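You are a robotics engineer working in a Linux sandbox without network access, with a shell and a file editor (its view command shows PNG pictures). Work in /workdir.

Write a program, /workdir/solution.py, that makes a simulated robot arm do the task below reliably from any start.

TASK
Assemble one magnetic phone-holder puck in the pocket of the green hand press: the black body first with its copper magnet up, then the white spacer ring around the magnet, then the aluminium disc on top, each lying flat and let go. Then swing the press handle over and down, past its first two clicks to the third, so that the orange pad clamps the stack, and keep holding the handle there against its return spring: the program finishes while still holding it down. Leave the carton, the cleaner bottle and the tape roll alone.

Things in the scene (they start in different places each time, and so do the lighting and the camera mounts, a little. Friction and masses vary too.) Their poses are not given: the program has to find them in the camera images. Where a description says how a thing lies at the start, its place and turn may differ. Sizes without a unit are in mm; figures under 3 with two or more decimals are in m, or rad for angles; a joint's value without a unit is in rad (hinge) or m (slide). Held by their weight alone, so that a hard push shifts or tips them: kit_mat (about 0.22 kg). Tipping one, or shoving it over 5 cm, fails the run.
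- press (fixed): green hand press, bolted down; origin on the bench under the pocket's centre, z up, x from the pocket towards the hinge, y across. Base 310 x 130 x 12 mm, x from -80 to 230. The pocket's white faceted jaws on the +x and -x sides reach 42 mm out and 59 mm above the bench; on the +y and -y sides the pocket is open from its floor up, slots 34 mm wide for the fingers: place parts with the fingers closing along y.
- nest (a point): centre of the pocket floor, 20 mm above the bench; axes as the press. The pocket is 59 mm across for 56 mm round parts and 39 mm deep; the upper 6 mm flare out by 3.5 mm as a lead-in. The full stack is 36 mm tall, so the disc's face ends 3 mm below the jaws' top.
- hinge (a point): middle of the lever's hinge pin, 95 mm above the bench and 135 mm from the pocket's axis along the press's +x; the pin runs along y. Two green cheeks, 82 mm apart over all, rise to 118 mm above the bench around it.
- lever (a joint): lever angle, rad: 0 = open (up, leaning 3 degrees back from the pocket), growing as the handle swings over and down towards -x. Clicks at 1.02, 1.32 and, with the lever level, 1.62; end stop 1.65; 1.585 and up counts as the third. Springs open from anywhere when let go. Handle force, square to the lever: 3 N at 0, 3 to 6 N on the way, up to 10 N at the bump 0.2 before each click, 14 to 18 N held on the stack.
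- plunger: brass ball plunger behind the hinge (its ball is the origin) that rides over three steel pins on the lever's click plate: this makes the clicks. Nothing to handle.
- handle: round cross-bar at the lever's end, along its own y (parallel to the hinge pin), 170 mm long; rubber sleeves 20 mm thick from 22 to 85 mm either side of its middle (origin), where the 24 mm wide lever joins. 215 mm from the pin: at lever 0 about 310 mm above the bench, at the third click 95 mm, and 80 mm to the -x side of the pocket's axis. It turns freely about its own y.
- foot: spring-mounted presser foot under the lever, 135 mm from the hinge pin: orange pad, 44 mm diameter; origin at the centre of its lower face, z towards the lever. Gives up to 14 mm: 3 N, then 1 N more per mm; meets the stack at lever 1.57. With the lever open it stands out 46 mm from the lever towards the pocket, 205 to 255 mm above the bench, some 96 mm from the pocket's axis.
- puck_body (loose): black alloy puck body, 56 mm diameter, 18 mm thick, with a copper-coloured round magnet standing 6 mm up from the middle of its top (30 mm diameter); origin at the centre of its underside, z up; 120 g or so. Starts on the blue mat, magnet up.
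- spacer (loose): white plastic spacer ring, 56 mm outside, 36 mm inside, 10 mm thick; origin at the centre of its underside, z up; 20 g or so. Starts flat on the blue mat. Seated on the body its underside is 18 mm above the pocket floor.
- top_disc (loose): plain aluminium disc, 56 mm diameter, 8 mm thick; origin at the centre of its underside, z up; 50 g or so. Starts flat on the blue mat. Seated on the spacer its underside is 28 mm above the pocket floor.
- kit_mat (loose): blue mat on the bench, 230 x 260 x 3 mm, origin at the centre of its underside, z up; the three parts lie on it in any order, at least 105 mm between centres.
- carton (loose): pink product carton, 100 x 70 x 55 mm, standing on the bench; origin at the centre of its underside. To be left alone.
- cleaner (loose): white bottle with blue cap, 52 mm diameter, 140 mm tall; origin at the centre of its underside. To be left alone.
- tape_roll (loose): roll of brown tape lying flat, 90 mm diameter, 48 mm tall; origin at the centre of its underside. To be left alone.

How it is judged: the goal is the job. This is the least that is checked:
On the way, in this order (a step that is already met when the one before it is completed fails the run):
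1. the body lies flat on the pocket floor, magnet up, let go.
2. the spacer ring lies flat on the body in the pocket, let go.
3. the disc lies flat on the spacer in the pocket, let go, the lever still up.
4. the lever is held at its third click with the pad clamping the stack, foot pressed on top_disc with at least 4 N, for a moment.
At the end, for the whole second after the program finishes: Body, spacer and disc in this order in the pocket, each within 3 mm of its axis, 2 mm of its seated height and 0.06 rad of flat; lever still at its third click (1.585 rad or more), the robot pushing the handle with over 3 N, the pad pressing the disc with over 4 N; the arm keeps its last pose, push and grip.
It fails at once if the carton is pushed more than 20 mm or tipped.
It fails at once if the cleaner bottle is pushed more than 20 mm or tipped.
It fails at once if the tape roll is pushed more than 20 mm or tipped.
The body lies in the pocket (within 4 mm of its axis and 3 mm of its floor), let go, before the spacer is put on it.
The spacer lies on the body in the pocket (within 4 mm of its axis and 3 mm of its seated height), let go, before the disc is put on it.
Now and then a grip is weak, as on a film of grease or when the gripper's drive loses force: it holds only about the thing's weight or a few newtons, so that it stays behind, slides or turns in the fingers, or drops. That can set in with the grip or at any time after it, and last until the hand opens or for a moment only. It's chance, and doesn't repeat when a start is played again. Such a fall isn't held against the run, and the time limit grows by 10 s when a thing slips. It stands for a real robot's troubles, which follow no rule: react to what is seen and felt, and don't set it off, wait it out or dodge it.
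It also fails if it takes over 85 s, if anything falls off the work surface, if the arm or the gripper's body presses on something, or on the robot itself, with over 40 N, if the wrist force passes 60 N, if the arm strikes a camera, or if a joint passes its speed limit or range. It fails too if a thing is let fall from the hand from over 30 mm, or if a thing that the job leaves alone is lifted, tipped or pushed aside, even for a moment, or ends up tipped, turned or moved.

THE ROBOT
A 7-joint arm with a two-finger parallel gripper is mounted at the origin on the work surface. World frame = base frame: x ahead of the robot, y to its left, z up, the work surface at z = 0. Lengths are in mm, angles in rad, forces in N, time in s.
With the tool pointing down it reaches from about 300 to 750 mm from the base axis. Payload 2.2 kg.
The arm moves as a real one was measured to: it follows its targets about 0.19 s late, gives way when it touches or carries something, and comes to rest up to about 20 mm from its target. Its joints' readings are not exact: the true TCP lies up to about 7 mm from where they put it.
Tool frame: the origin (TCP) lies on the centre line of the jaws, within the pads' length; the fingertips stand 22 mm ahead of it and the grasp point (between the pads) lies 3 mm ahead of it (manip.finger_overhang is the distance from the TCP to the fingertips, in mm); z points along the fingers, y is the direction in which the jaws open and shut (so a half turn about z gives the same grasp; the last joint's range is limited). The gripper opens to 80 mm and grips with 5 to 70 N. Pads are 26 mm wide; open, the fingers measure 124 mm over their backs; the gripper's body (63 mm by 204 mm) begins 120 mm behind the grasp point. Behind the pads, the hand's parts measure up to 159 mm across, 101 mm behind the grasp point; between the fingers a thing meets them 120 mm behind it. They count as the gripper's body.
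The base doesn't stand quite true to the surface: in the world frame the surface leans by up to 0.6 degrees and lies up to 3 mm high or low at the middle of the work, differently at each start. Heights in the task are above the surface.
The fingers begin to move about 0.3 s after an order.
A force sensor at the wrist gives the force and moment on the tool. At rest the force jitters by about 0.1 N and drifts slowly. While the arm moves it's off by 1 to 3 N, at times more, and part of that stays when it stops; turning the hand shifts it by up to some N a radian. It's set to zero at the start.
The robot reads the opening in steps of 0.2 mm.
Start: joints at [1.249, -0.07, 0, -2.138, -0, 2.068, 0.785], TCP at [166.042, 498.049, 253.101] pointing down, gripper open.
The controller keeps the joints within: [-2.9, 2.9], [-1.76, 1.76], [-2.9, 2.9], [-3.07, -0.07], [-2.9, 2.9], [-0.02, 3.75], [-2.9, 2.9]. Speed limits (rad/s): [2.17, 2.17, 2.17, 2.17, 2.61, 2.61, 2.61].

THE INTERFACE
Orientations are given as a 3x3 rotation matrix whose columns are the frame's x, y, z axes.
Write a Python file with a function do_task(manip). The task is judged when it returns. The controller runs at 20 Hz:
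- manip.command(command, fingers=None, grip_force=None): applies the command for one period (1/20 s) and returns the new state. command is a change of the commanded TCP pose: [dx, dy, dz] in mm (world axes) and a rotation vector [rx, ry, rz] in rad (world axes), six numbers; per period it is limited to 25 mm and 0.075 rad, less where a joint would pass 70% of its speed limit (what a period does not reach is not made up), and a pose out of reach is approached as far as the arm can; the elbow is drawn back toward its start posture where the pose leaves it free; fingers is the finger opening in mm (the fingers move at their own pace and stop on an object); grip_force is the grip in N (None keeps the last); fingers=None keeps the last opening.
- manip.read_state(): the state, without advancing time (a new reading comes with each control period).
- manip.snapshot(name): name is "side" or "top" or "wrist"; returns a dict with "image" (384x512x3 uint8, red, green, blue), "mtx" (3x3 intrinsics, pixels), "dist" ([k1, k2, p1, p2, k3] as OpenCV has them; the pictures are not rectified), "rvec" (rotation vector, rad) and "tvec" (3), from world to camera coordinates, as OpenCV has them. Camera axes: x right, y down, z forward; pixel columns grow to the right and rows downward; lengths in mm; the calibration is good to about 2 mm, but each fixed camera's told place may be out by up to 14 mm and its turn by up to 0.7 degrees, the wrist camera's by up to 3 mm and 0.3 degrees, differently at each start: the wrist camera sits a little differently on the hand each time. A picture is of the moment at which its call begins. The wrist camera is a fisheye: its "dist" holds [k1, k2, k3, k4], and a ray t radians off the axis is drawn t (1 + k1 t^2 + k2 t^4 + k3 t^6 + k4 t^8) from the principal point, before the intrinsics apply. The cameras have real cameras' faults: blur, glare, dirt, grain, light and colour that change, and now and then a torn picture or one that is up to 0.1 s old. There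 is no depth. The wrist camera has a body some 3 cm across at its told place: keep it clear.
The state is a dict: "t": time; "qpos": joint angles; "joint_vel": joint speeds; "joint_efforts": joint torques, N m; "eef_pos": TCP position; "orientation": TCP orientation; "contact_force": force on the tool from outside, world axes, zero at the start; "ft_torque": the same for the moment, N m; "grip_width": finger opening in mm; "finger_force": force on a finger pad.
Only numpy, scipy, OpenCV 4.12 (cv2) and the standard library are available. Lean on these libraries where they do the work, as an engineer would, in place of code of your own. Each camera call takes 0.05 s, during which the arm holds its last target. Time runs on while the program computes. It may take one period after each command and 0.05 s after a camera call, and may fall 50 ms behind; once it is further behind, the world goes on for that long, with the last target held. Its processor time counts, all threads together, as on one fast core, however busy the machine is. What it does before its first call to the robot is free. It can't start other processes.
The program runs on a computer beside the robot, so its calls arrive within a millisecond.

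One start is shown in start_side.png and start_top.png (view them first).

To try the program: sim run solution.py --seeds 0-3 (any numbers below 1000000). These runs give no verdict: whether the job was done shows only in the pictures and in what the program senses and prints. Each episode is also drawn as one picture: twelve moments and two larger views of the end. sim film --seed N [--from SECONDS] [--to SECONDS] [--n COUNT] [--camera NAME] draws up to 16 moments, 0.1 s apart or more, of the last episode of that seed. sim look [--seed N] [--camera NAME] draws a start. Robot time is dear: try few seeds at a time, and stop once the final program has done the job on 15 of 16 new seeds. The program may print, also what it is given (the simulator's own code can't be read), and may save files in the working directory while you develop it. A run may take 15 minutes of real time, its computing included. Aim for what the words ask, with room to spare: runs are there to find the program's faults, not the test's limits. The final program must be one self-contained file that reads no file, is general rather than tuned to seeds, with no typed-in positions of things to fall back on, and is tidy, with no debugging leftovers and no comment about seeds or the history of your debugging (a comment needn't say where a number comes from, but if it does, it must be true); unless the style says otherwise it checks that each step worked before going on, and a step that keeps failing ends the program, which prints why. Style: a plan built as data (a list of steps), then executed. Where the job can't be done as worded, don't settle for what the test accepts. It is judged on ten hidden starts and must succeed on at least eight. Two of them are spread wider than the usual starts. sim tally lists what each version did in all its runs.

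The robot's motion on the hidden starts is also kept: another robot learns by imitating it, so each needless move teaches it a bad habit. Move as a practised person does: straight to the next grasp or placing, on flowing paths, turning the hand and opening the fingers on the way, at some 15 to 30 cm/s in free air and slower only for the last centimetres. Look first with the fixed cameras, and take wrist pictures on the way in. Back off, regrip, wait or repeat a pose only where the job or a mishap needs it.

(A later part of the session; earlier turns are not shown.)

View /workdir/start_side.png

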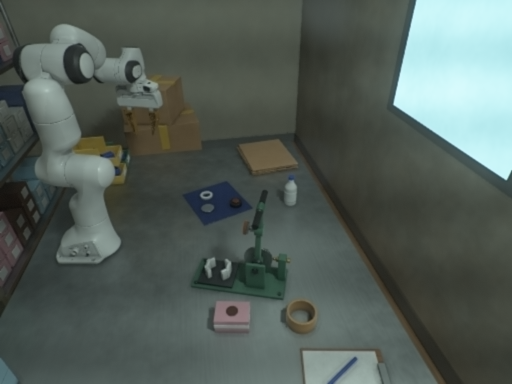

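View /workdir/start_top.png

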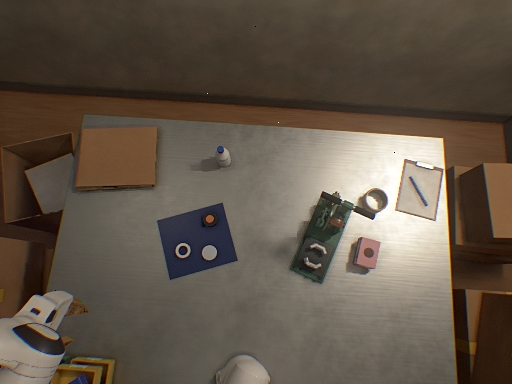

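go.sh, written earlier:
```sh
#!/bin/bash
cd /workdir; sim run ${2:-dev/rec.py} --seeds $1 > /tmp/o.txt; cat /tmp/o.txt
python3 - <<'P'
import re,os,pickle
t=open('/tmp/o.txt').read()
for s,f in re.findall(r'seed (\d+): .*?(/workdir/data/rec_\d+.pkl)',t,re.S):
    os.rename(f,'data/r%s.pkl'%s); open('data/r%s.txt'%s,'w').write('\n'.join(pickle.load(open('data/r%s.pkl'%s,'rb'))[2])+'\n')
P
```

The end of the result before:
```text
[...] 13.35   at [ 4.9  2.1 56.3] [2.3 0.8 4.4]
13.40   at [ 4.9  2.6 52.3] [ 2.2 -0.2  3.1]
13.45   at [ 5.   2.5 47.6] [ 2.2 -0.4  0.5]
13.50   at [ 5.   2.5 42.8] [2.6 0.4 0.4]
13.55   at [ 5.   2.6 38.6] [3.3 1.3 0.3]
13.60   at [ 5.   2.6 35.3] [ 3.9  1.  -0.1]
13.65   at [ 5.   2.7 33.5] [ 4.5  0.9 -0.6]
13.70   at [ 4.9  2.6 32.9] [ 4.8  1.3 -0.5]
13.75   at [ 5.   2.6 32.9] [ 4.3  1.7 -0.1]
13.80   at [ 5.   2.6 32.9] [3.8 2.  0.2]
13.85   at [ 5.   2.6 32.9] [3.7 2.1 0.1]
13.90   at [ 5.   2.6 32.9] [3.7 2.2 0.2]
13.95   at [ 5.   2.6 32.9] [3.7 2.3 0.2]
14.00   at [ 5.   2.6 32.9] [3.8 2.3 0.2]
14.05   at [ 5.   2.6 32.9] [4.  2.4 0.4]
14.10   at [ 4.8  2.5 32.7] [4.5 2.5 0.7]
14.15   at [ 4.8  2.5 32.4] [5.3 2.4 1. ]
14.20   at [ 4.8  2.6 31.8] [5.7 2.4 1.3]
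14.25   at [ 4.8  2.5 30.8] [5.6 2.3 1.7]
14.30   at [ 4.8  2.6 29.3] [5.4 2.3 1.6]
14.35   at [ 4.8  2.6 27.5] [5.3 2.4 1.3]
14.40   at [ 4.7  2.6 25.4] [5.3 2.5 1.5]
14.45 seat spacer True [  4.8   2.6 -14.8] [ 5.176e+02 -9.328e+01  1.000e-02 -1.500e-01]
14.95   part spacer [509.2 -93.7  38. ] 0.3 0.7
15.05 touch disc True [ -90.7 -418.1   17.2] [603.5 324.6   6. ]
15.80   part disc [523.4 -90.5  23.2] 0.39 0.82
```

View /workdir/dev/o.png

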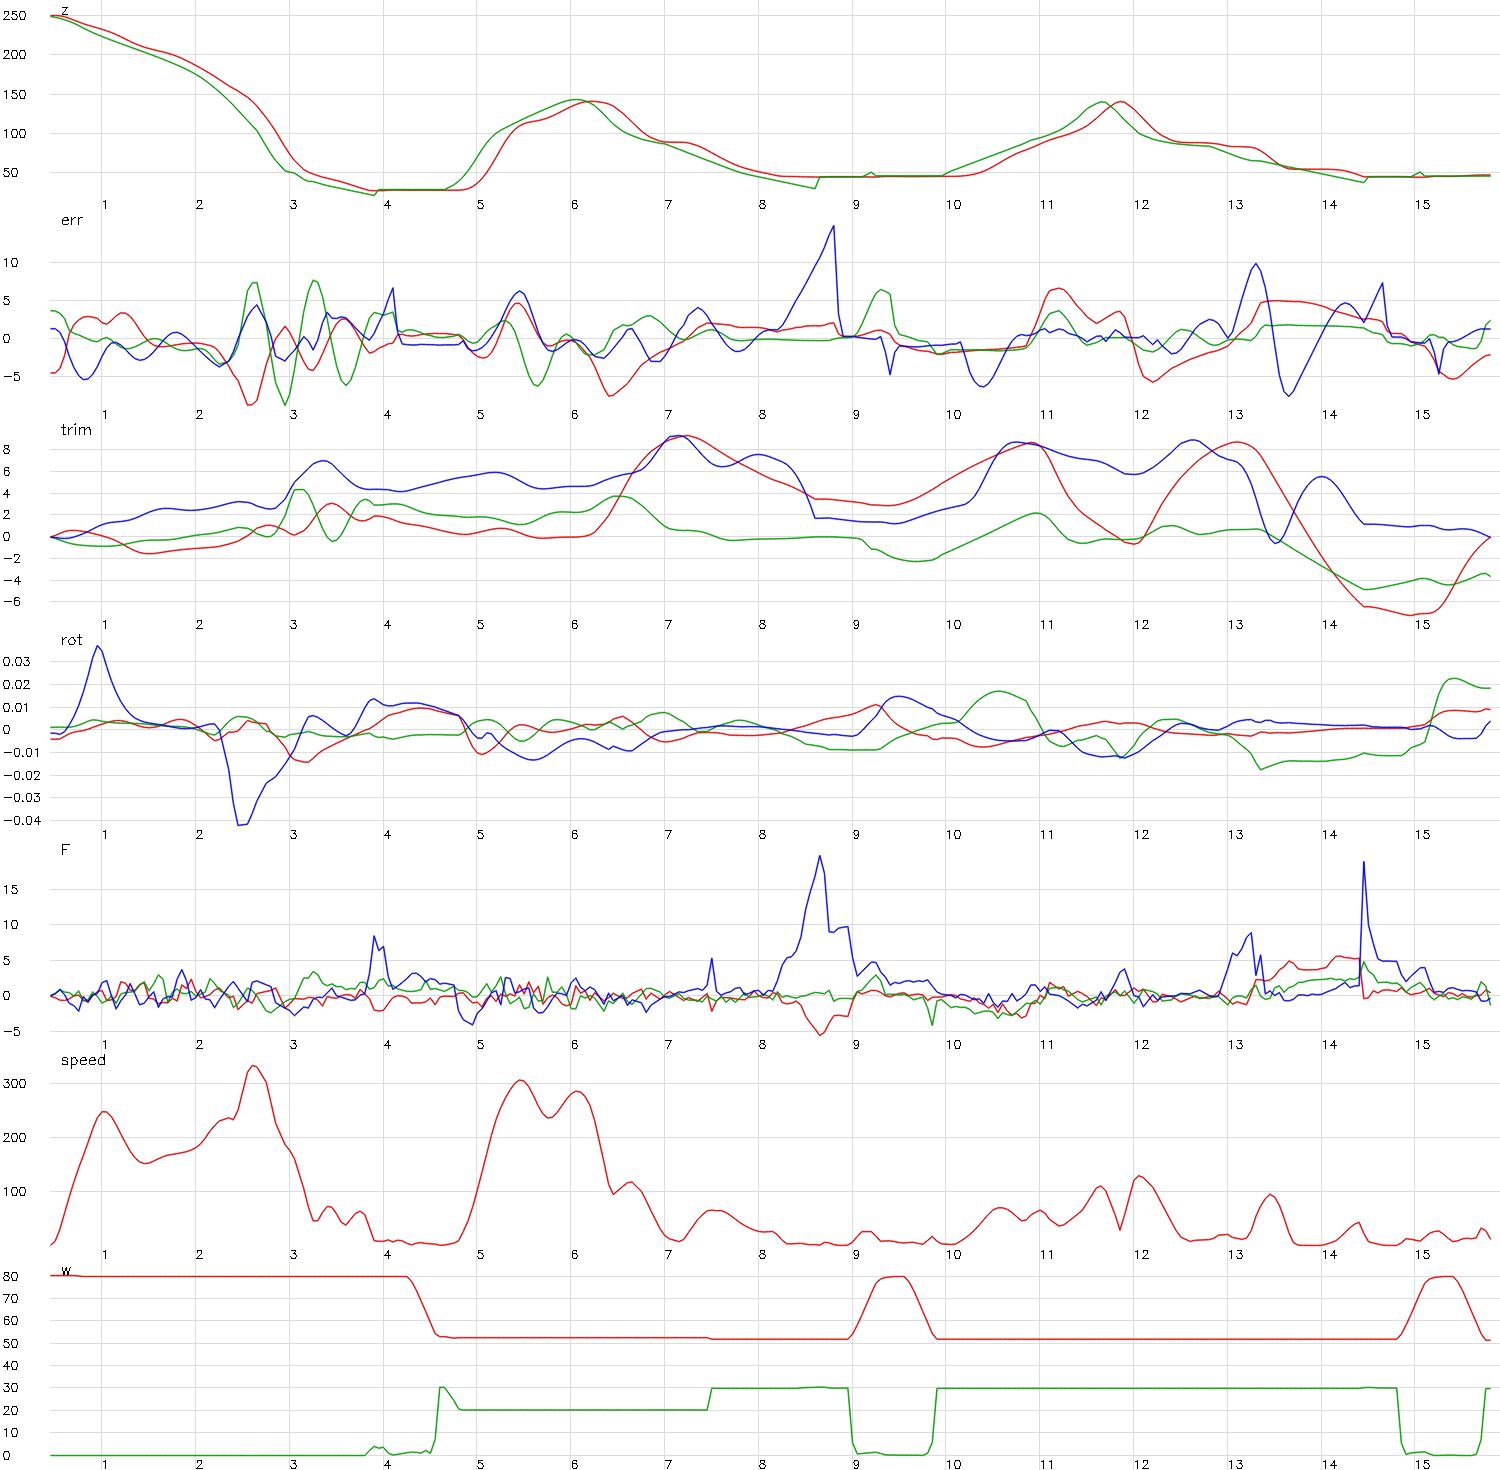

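```bash
cd /workdir; PYTHONPATH=dev python3 - <<'E'
from ed import *
rep("            if height > 22:\n","            if height > 22 or remaining > 60:\n")
rep("np.repeat([0.6, 0.0], 3)","np.repeat([0.25, 0.0], 3)")
rep("if height + depth < 2.5 else","if height + depth < 5 else")
save()
E
dev/go.sh 0-1; grep -v ' at ' data/r1.txt; python3 dev/show.py 1
```

View /workdir/dev/o.png

```text
seed 0: ran (35.16 s, 0.31 s of it while the program computed)
  peaks (forces smoothed over 0.04 s; joint_speed as a share of its limit): {'wrist_N': 30.65, 'joint_speed': 0.61}
  printed:
    3.64 touch body True [ 1.1 -0.2  1.5] [543.5 229.2   8.2]
    4.39 held [ 1.   3.5 22.7] 53.11 30.401893184753135
    8.14 seat body True [0.4 1.  3.2] [431.12 -66.66   1.13  -0.57]
    12.29 touch spacer True [ 0.9 -1.5  1.1] [422.2 382.6   9.7]
    13.04 held [ 1.7  3.3 22.7] 52.657999999999994 30.311230556108057
    16.69 seat spacer True [-0.7 -0.1  3.1] [431.23 -66.64   1.21  -0.57]
    20.29 touch disc True [-0.4 -0.1 -0.1] [443.7 240.8   9.7]
    21.04 held [ 1.6  3.1 22.9] 52.432 30.005591173830908
    24.19 seat disc True [0.8 0.6 3.3] [431.04 -66.54   1.34  -0.57]
    28.54 handle 28.5417 16.046 [-2.6  1.3 -0.4]
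    33.79 end 33.7917 [-12.6   8.5  28.5] [-82.5 -48.1  88.3]
    /workdir/data/rec_1799226629680.pkl
seed 1: ran (35.96 s, 0.21 s of it while the program computed)
  peaks (forces smoothed over 0.04 s; joint_speed as a share of its limit): {'wrist_N': 26.93, 'joint_speed': 0.6}
  printed:
    3.86 touch body True [ 0.7 -0.5  1.1] [501.9 213.7   4.8]
    4.61 held [ 0.6  0.4 22.7] 53.11 30.829313602298498
    8.56 seat body True [1.4 0.  2.9] [ 5.1786e+02 -9.3020e+01 -5.0000e-02 -1.5000e-01]
    12.31 touch spacer True [-0.4 -0.9 -0. ] [642.3 213.9   5.8]
    13.06 held [ 1.9  0.6 23. ] 52.432 30.001542258287373
    16.46 seat spacer True [0.4 0.6 3.2] [ 5.1778e+02 -9.3290e+01 -1.3000e-01 -1.5000e-01]
    20.56 touch disc True [ 2.  -1.2  0.4] [615.  336.5   5.8]
    21.31 held [ 3.3  0.2 23. ] 52.432 29.99990478157997
    24.86 seat disc True [1.1 0.8 2.9] [ 5.1774e+02 -9.3300e+01 -2.0000e-01 -1.5000e-01]
    29.21 handle 29.2083 16.046 [-0.4  0.5 -0.1]
    34.66 end 34.6583 [-9.   3.9 24.6] [-81.7 -49.   89. ]
    /workdir/data/rec_1799226636872.pkl
seed 0 drawn, picture: /workdir/pics/film_25_0.png
seed 1 drawn, picture: /workdir/pics/film_25_1.png
2 run
0.00   top body [486. 233.   3.] 0.86
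0.00   top spacer [621. 224.   3.] 0.84
0.00   top disc [588. 344.   3.] 0.92
0.00   top press [500. -72.  -0.] -0.165 0.76 0.89 0.96
2.21   part body [505.9 213.5   3. ] 0.84 0.94
2.41   part body [512.4 211.1   3. ] 0.72 0.72
2.61   part body [503.7 214.1   3. ] 0.82 0.83
2.81   part body [501.5 213.5   6. ] 0.88 0.87
3.01   part body [501.9 213.7   4.8] 0.76 0.89
3.86 touch body True [ 0.7 -0.5  1.1] [501.9 213.7   4.8]
4.61   part body [502.9 214.1   5.8] 0.66 0.78
4.61 held [ 0.6  0.4 22.7] 53.11 30.829313602298498
6.21   press [518.5 -94.3   0.7] -0.146 0.74 0.98
6.41   press [ 5.18e+02 -9.39e+01 -1.00e-01] -0.149 0.73 0.9
6.61   press [517.9 -93.3  -3.7] -0.15 0.75 0.87
6.81   press [ 5.179e+02 -9.290e+01 -3.000e-01] -0.148 0.68 0.88
7.01   press [517.8 -92.9  -0. ] -0.149 0.7 0.87
7.21   press [517.6 -93.    0. ] -0.149 0.72 0.89
8.56 seat body True [1.4 0.  2.9] [ 5.1786e+02 -9.3020e+01 -5.0000e-02 -1.5000e-01]
9.01   part body [520.6 -92.6  19.9] 0.52 0.78
10.76   part spacer [642.1 213.5   5.8] 0.67 0.89
10.96   part spacer [642.2 213.3   5.8] 0.99 1.0
11.16   part spacer [642.3 213.9   5.8] 0.96 0.74
11.36   part spacer [642.6 214.8   5.8] 0.95 1.0
12.31 touch spacer True [-0.4 -0.9 -0. ] [642.3 213.9   5.8]
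13.06   part spacer [642.8 213.5   5.8] 0.81 0.87
13.06 held [ 1.9  0.6 23. ] 52.432 30.001542258287373
14.81   press [518.  -94.4   0.6] -0.142 0.76 1.0
15.01   press [517.9 -93.8  -0.7] -0.149 0.75 0.87
15.21   press [517.9 -93.5  -0. ] -0.151 0.72 0.93
15.41   press [517.8 -93.3  -0. ] -0.152 0.72 0.95
15.61   press [ 5.177e+02 -9.320e+01 -1.000e-01] -0.151 0.7 0.92
15.81   press [ 5.177e+02 -9.310e+01 -3.000e-01] -0.15 0.71 0.92
16.46 seat spacer True [0.4 0.6 3.2] [ 5.1778e+02 -9.3290e+01 -1.3000e-01 -1.5000e-01]
16.96   part spacer [518.9 -92.6  37.9] 0.53 0.98
19.16   part disc [615.  335.9   5.8] 0.97 0.93
19.36   part disc [615.8 336.5   5.8] 0.98 1.0
19.56   part disc [614.4 337.2   5.8] 0.98 1.0
20.56 touch disc True [ 2.  -1.2  0.4] [615.  336.5   5.8]
21.31   part disc [615.1 336.6   6.2] 0.72 0.86
21.31 held [ 3.3  0.2 23. ] 52.432 29.99990478157997
23.51   press [517.8 -94.3  -0. ] -0.151 0.76 0.98
23.71   press [ 5.177e+02 -9.390e+01 -2.000e-01] -0.151 0.77 0.88
23.91   press [ 5.177e+02 -9.330e+01 -3.000e-01] -0.152 0.74 0.91
24.11   press [517.9 -93.5  -0.8] -0.155 0.73 0.92
24.31   press [ 5.177e+02 -9.330e+01  2.000e-01] -0.154 0.74 0.91
24.51   press [ 5.176e+02 -9.320e+01  1.000e-01] -0.152 0.74 0.89
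24.86 seat disc True [1.1 0.8 2.9] [ 5.1774e+02 -9.3300e+01 -2.0000e-01 -1.5000e-01]
25.36   part disc [520.6 -92.4  47.8] 0.45 0.89
29.21 handle 29.2083 16.046 [-0.4  0.5 -0.1]
29.26   swing 29.26 0.005 -0.001 214.8 [-0.5  0.3  0.1] 16.046
29.31   swing 29.31 0.015 -0.001 214.8 [-0.5  0.3  0.1] 16.046
29.36   swing 29.36 0.03 -0.001 214.8 [-0.3  0.3  0. ] 16.046
29.41   swing 29.41 0.05 -0.001 214.8 [ 1.   0.6 -0.7] 16.046
29.46   swing 29.46 0.075 0.0 214.8 [ 2.9  0.8 -1.2] 16.046
29.51   swing 29.51 0.105 0.002 214.9 [ 3.6  0.9 -1.4] 16.046
29.56   swing 29.56 0.14 0.007 214.9 [ 4.3  1.2 -1.4] 16.046
29.61   swing 29.61 0.18 0.018 214.9 [ 5.   1.3 -1.3] 16.046
29.66   swing 29.66 0.223 0.034 214.9 [ 5.2  1.6 -1.7] 16.046
29.71   swing 29.71 0.265 0.057 214.9 [ 5.5  2.  -1.7] 16.046
29.76   swing 29.76 0.308 0.086 215.0 [ 4.6  1.9 -1.6] 16.046
29.81   swing 29.81 0.35 0.122 215.0 [ 3.8  1.8 -2.3] 16.046
29.86   swing 29.86 0.392 0.161 215.0 [ 4.5  2.2 -2.1] 16.046
29.91   swing 29.91 0.435 0.203 215.1 [ 4.9  1.6 -1.9] 16.046
29.96   swing 29.96 0.477 0.246 215.1 [ 5.2  1.5 -2.6] 16.046
30.01   swing 30.01 0.52 0.29 215.1 [ 6.   2.6 -3.2] 16.046
30.06   swing 30.06 0.562 0.334 215.2 [ 5.8  2.4 -3.1] 16.046
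30.11   swing 30.11 0.605 0.376 215.2 [ 5.4  0.9 -2.7] 16.046
30.16   swing 30.16 0.647 0.416 215.2 [ 4.9 -0.7 -3.1] 16.046
30.21   swing 30.21 0.69 0.455 215.2 [ 5.  -1.  -3.2] 16.046
30.26   swing 30.26 0.732 0.492 215.2 [ 5.5 -0.7 -2.7] 16.046
30.31   swing 30.31 0.775 0.529 215.2 [ 6.4 -0.8 -2.1] 16.046
30.36   swing 30.36 0.817 0.565 215.2 [ 7.3 -0.7 -1.7] 16.046
30.41   swing 30.41 0.86 0.6 215.2 [ 7.6 -0.2 -1.3] 16.046
30.46   swing 30.46 0.902 0.636 215.1 [ 7.2 -0.6 -1. ] 16.046
30.51   swing 30.51 0.945 0.671 215.1 [ 6.4 -1.2  0.3] 16.046
30.56   swing 30.56 0.987 0.705 215.1 [ 5.4 -0.5  2.3] 16.046
30.61   swing 30.61 1.03 0.74 215.1 [6.1 0.  3.7] 16.046
30.66   swing 30.66 1.072 0.775 215.2 [ 7.3 -0.2  4.2] 16.046
30.71   swing 30.71 1.115 0.804 215.2 [ 6.3 -0.7  5.1] 16.046
30.76   swing 30.76 1.157 0.836 215.3 [ 4.1 -1.   5.2] 16.046
30.81   swing 30.81 1.2 0.872 215.3 [ 3.1 -1.8  5.9] 16.046
30.86   swing 30.86 1.242 0.914 215.4 [ 2.2 -1.9  6.4] 16.046
30.91   swing 30.91 1.285 0.958 215.5 [ 1.9 -0.8  5.7] 16.046
30.96   swing 30.96 1.327 1.006 215.6 [ 1.8 -0.3  5.9] 16.046
31.01   swing 31.01 1.37 1.054 215.6 [ 0.  -0.3  8.1] 16.046
31.06   swing 31.06 1.412 1.097 215.7 [-1.2  0.3 10.2] 16.046
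31.11   swing 31.11 1.452 1.136 215.8 [-1.3  0.8 10.1] 16.046
31.16   swing 31.16 1.487 1.174 215.9 [-3.4  0.7  9.9] 16.046
31.21   swing 31.21 1.519 1.217 215.9 [-5.2  1.4  9.5] 16.046
31.26   swing 31.26 1.547 1.263 216.0 [-3.   1.9  8.3] 16.046
31.31   swing 31.31 1.57 1.313 216.3 [-1.3  1.8  7.5] 16.046
31.36   swing 31.36 1.589 1.36 216.3 [-2.3  1.7  9.8] 16.046
31.41   swing 31.41 1.604 1.402 216.4 [-2.9  1.3 11.3] 16.046
31.46   swing 31.46 1.615 1.437 216.5 [-2.7  1.1  9.9] 16.046
31.51   swing 31.51 1.624 1.467 216.6 [-2.4  1.5  8.7] 16.046
31.56   swing 31.56 1.631 1.493 216.7 [-1.9  1.8  8.3] 16.046
31.61   swing 31.61 1.637 1.515 216.7 [-1.3  1.7  7.4] 16.046
31.66   swing 31.66 1.643 1.533 216.8 [-1.   1.3  6.5] 16.046
31.71   swing 31.71 1.649 1.547 216.8 [-1.4  1.3  6.6] 16.046
31.76   swing 31.76 1.655 1.558 216.8 [-1.7  1.5  6.9] 16.046
31.81   swing 31.81 1.661 1.567 216.9 [-2.   1.7  8. ] 16.046
31.86   swing 31.86 1.667 1.572 216.9 [-2.6  1.8  9.3] 16.046
31.91   swing 31.91 1.673 1.575 216.9 [-2.5  2.1  9.6] 16.046
31.96   swing 31.96 1.679 1.576 216.9 [-2.6  2.4  9.8] 16.046
32.01   swing 32.01 1.685 1.577 216.9 [-2.8  2.4  9.9] 16.046
32.06   swing 32.06 1.691 1.579 216.9 [-2.7  2.3 10. ] 16.046
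32.11   swing 32.11 1.697 1.582 216.9 [-2.6  2.5 10.1] 16.046
32.16   swing 32.16 1.703 1.585 216.9 [-2.7  2.6 10.2] 16.046
32.21   swing 32.21 1.709 1.59 216.9 [-3.   2.5 10.5] 16.046
32.26   swing 32.26 1.715 1.594 216.9 [-3.4  2.6 10.9] 16.046
32.31   swing 32.31 1.721 1.599 216.9 [-3.4  2.8 11.2] 16.046
32.36   swing 32.36 1.727 1.605 216.9 [-3.4  3.1 11.6] 16.046
32.41   swing 32.41 1.733 1.61 216.9 [-3.6  3.4 12. ] 16.046
32.46   swing 32.46 1.739 1.615 216.9 [-3.9  3.6 12.8] 16.046
32.51   swing 32.51 1.745 1.619 216.9 [-4.2  3.5 13.9] 16.046
32.56   swing 32.56 1.751 1.622 216.9 [-4.4  3.4 14.2] 16.046
32.61   swing 32.61 1.757 1.625 216.9 [-4.6  3.4 14.6] 16.046
32.66   swing 32.66 1.763 1.627 216.9 [-4.9  3.3 15.2] 16.046
32.71   swing 32.71 1.769 1.629 216.9 [-5.3  3.3 15.9] 16.046
32.76   swing 32.76 1.775 1.632 216.9 [-5.8  3.3 16.7] 16.046
32.81   swing 32.81 1.781 1.634 216.9 [-5.9  3.5 17.2] 16.046
32.86   swing 32.86 1.787 1.636 216.9 [-5.9  3.6 17.5] 16.046
32.91   swing 32.91 1.793 1.639 216.9 [-6.1  3.5 18.1] 16.046
32.96   swing 32.96 1.799 1.642 216.9 [-6.4  3.5 18.4] 16.046
33.01   swing 33.01 1.805 1.646 216.9 [-7.   3.5 18.8] 16.046
33.06   swing 33.06 1.811 1.649 216.8 [-7.4  3.3 19.1] 16.046
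33.11   swing 33.11 1.817 1.653 216.9 [-7.4  3.1 19.2] 16.046
33.16   swing 33.16 1.823 1.657 216.9 [-8.1  3.3 21.4] 16.046
34.66 end 34.6583 [-9.   3.9 24.6] [-81.7 -49.   89. ]
```

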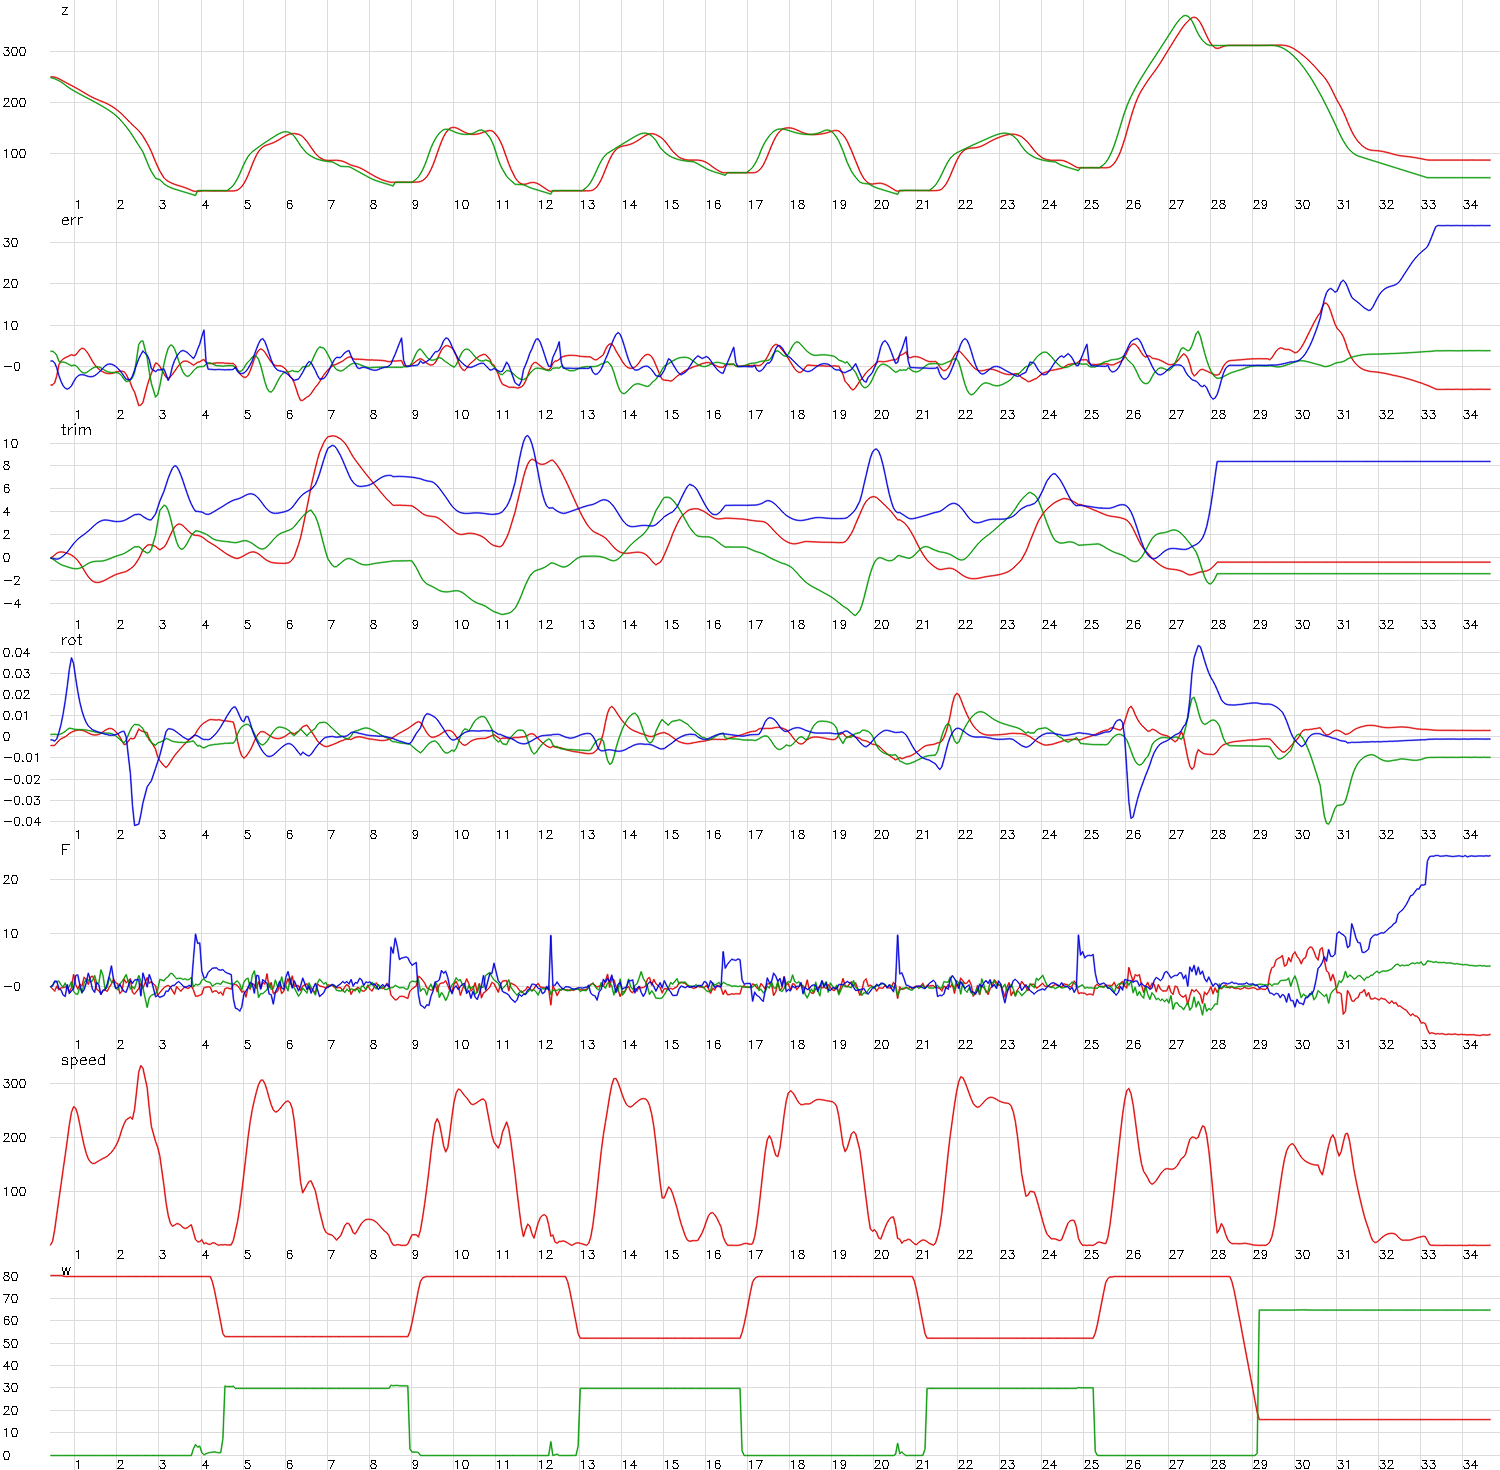

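View /workdir/pics/film_25_1.png

View /workdir/dev/o2.png

```bash
cd /workdir; grep swing data/r0.txt | tail -50; grep ' at ' data/r1.txt | awk '$1>22'
```

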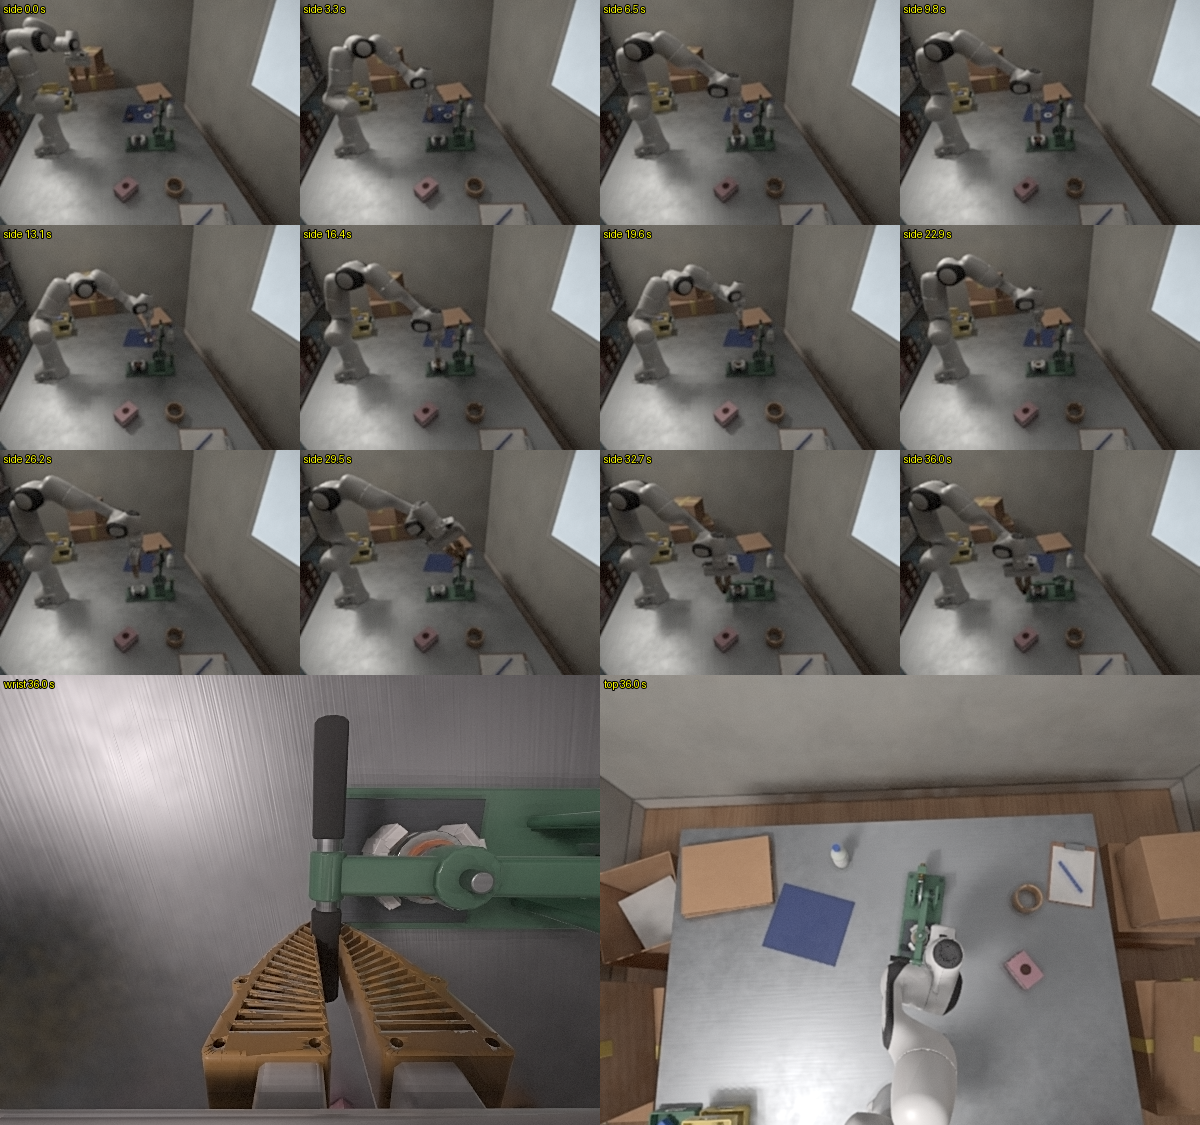

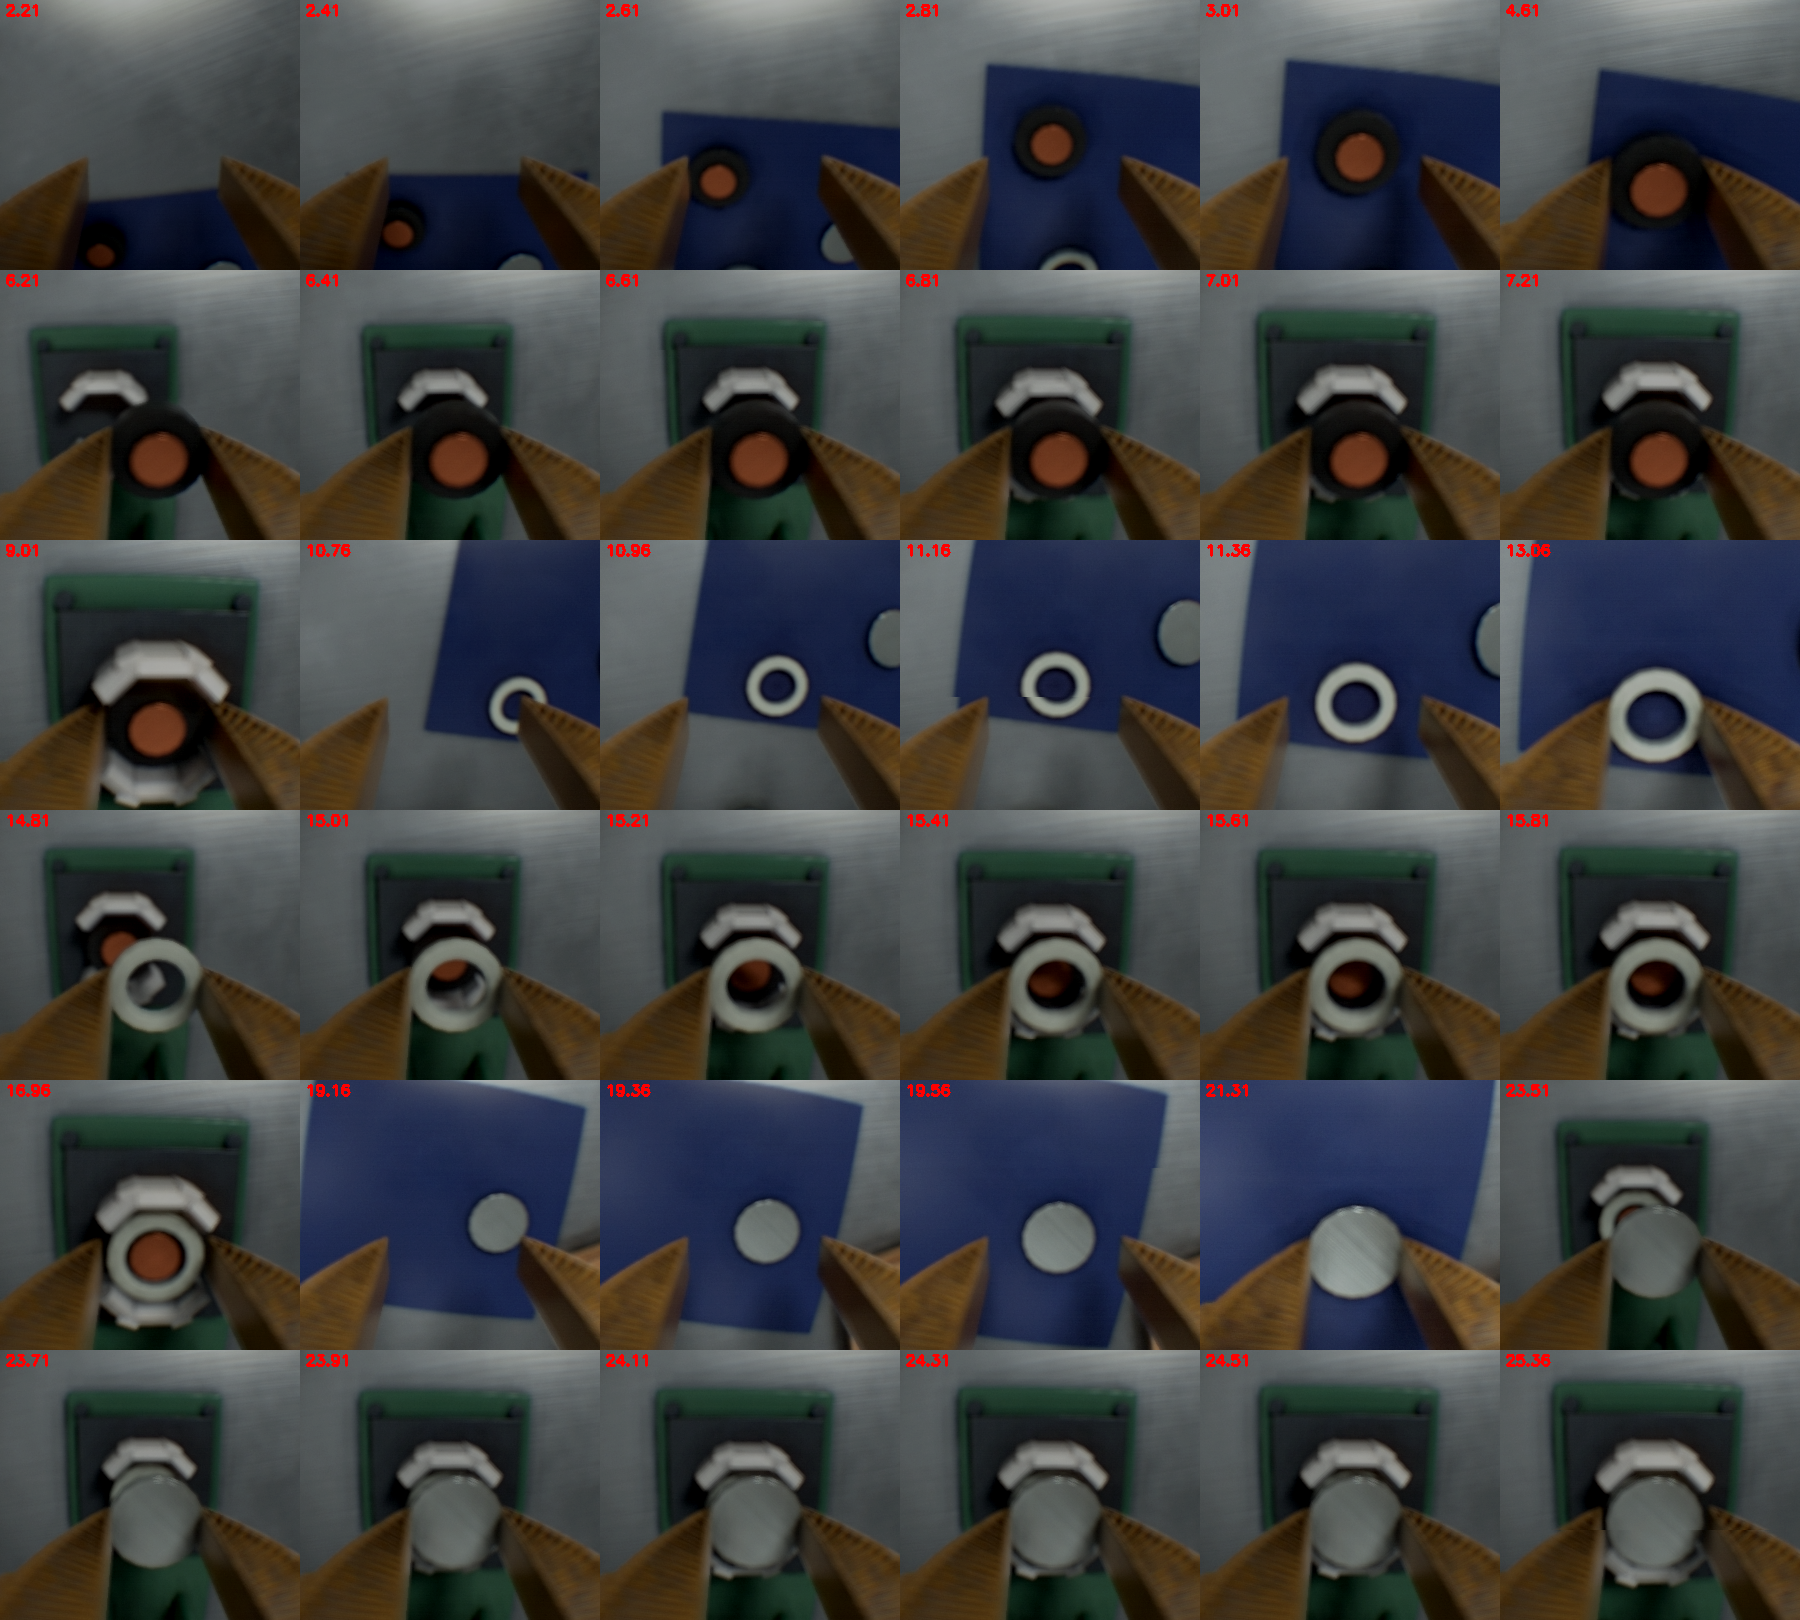

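```text
29.84   swing 29.84 0.945 0.676 216.4 [5.1 3.  0.3] 16.046
29.89   swing 29.89 0.987 0.709 216.4 [5.7 2.8 0.4] 16.046
29.94   swing 29.94 1.03 0.742 216.4 [6.1 3.2 0.7] 16.046
29.99   swing 29.99 1.072 0.776 216.4 [5.2 3.2 3.4] 16.046
30.04   swing 30.04 1.115 0.804 216.4 [4.9 2.  6.2] 16.046
30.09   swing 30.09 1.157 0.832 216.4 [3.9 0.9 7.8] 16.046
30.14   swing 30.14 1.2 0.866 216.4 [1.8 0.4 9.4] 16.046
30.19   swing 30.19 1.242 0.904 216.4 [ 0.3 -0.   9.6] 16.046
30.24   swing 30.24 1.285 0.947 216.5 [-0.4  0.4  7.8] 16.046
30.29   swing 30.29 1.327 0.992 216.5 [-2.1  1.1  8.8] 16.046
30.34   swing 30.34 1.37 1.039 216.5 [-4.8  0.4 12.3] 16.046
30.39   swing 30.39 1.412 1.085 216.5 [-7.4 -0.3 14.8] 16.046
30.44   swing 30.44 1.453 1.127 216.4 [-8.6 -1.  15.4] 16.046
30.49   swing 30.49 1.489 1.171 216.5 [-7.3 -0.1 13.2] 16.046
30.54   swing 30.54 1.52 1.218 216.8 [-5.9  1.1 11.4] 16.046
30.59   swing 30.59 1.548 1.266 216.9 [-4.9  0.9 10.1] 16.046
30.64   swing 30.64 1.571 1.315 217.0 [-5.6  0.8  9.1] 16.046
30.69   swing 30.69 1.589 1.363 217.0 [-7.8  0.8 11.2] 16.046
30.74   swing 30.74 1.604 1.405 217.1 [-8.5  1.7 12.2] 16.046
30.79   swing 30.79 1.615 1.44 217.2 [-8.1  2.2 11.5] 16.046
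30.84   swing 30.84 1.624 1.47 217.3 [-6.9  2.2 10.7] 16.046
30.89   swing 30.89 1.63 1.496 217.4 [-6.3  2.   9.7] 16.046
30.94   swing 30.94 1.636 1.518 217.5 [-6.1  1.7 10. ] 16.046
30.99   swing 30.99 1.642 1.536 217.5 [-5.9  2.1 10. ] 16.046
31.04   swing 31.04 1.648 1.55 217.6 [-5.8  2.5  9. ] 16.046
31.09   swing 31.09 1.654 1.561 217.6 [-5.6  2.4  8.6] 16.046
31.14   swing 31.14 1.66 1.569 217.6 [-6.1  2.2 10.1] 16.046
31.19   swing 31.19 1.666 1.575 217.6 [-6.8  2.1 11.5] 16.046
31.24   swing 31.24 1.672 1.578 217.6 [-6.8  2.3 11.6] 16.046
31.29   swing 31.29 1.678 1.581 217.7 [-7.1  2.5 11.5] 16.046
31.34   swing 31.34 1.684 1.584 217.7 [-7.2  2.2 11.8] 16.046
31.39   swing 31.39 1.69 1.587 217.7 [-7.4  2.  12.3] 16.046
31.44   swing 31.44 1.696 1.59 217.7 [-7.5  1.9 12.6] 16.046
31.49   swing 31.49 1.702 1.594 217.7 [-7.7  1.9 12.9] 16.046
31.54   swing 31.54 1.708 1.599 217.7 [-7.8  2.1 13.3] 16.046
31.59   swing 31.59 1.714 1.604 217.7 [-7.9  2.2 13.3] 16.046
31.64   swing 31.64 1.72 1.609 217.7 [-8.3  2.2 13.5] 16.046
31.69   swing 31.69 1.726 1.614 217.7 [-8.7  2.4 14.2] 16.046
31.74   swing 31.74 1.732 1.62 217.7 [-9.2  2.4 15.2] 16.046
31.79   swing 31.79 1.738 1.624 217.7 [-9.4  2.4 16. ] 16.046
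31.84   swing 31.84 1.744 1.628 217.7 [-9.6  2.2 16.6] 16.046
31.89   swing 31.89 1.75 1.631 217.7 [-10.1   1.9  17.5] 16.046
31.94   swing 31.94 1.756 1.634 217.7 [-10.3   1.7  18.1] 16.046
31.99   swing 31.99 1.762 1.637 217.7 [-10.5   1.8  18.6] 16.046
32.04   swing 32.04 1.768 1.64 217.7 [-10.9   2.1  19.1] 16.046
32.09   swing 32.09 1.774 1.644 217.7 [-11.2   2.1  19.4] 16.046
32.14   swing 32.14 1.78 1.647 217.7 [-11.6   1.8  20. ] 16.046
32.19   swing 32.19 1.786 1.651 217.7 [-11.8   1.7  20.6] 16.046
32.24   swing 32.24 1.792 1.656 217.7 [-11.9   1.8  20.6] 16.046
32.29   swing 32.29 1.798 1.66 217.7 [-12.9   1.5  23.6] 16.046
23.36   at [ -0.6  35.9 115.8] [-0.7 -0.9  1.2]
23.41   at [ -0.9  25.  114.7] [-0.6 -1.1  1.2]
23.46   at [ -1.6  15.8 113.3] [ 0.  -0.6  0.5]
23.51   at [ -2.3   8.6 111.2] [ 0.3 -1.  -0.2]
23.61   at [ -3.3   0.8 104.3] [ 0.5 -0.8 -0.4]
23.66   at [-3.7 -0.4 99.9] [-0.2 -0.2 -0. ]
23.71   at [-3.6 -0.3 95. ] [-0.2  0.2 -0.5]
23.81   at [-3.3  1.  84.5] [ 0.4  0.3 -0.9]
23.86   at [-3.2  1.7 79.8] [ 0.1  0.7 -0.7]
23.91   at [-2.9  2.3 75.8] [-0.2  1.4 -0.3]
24.01   at [-2.2  3.  69.9] [ 0.1  1.5 -0.2]
24.06   at [-2.   3.1 68. ] [ 0.3  0.9 -0.3]
24.11   at [-1.8  3.1 66.7] [ 0.   0.1 -0.2]
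24.21   at [-1.4  2.4 65.7] [-0.  -0.1  0.3]
24.26   at [-1.2  1.8 65.6] [ 0.1 -0.1  0.7]
24.31   at [-1.   1.2 65.7] [ 0.3 -0.2  0.6]
24.41   at [-0.6  0.2 65.5] [ 0.2 -0.1  0.3]
24.46   at [-0.4 -0.2 65.3] [-0.  -0.   0.1]
24.51   at [-0.1 -0.3 64.7] [ 0.2 -0.2  0.3]
24.61   at [ 0.6 -0.2 61.3] [ 0.4 -0.   0.1]
24.66   at [ 0.6  0.1 59. ] [ 0.1  0.3 -0.3]
24.71   at [ 0.6  0.4 56.7] [ 0.1  0.7 -0.3]
24.76   at [ 0.7  0.6 54.4] [ 0.6  0.7 -0.6]
24.81   at [ 0.7  0.7 52.1] [ 0.8  0.5 -0.7]
```

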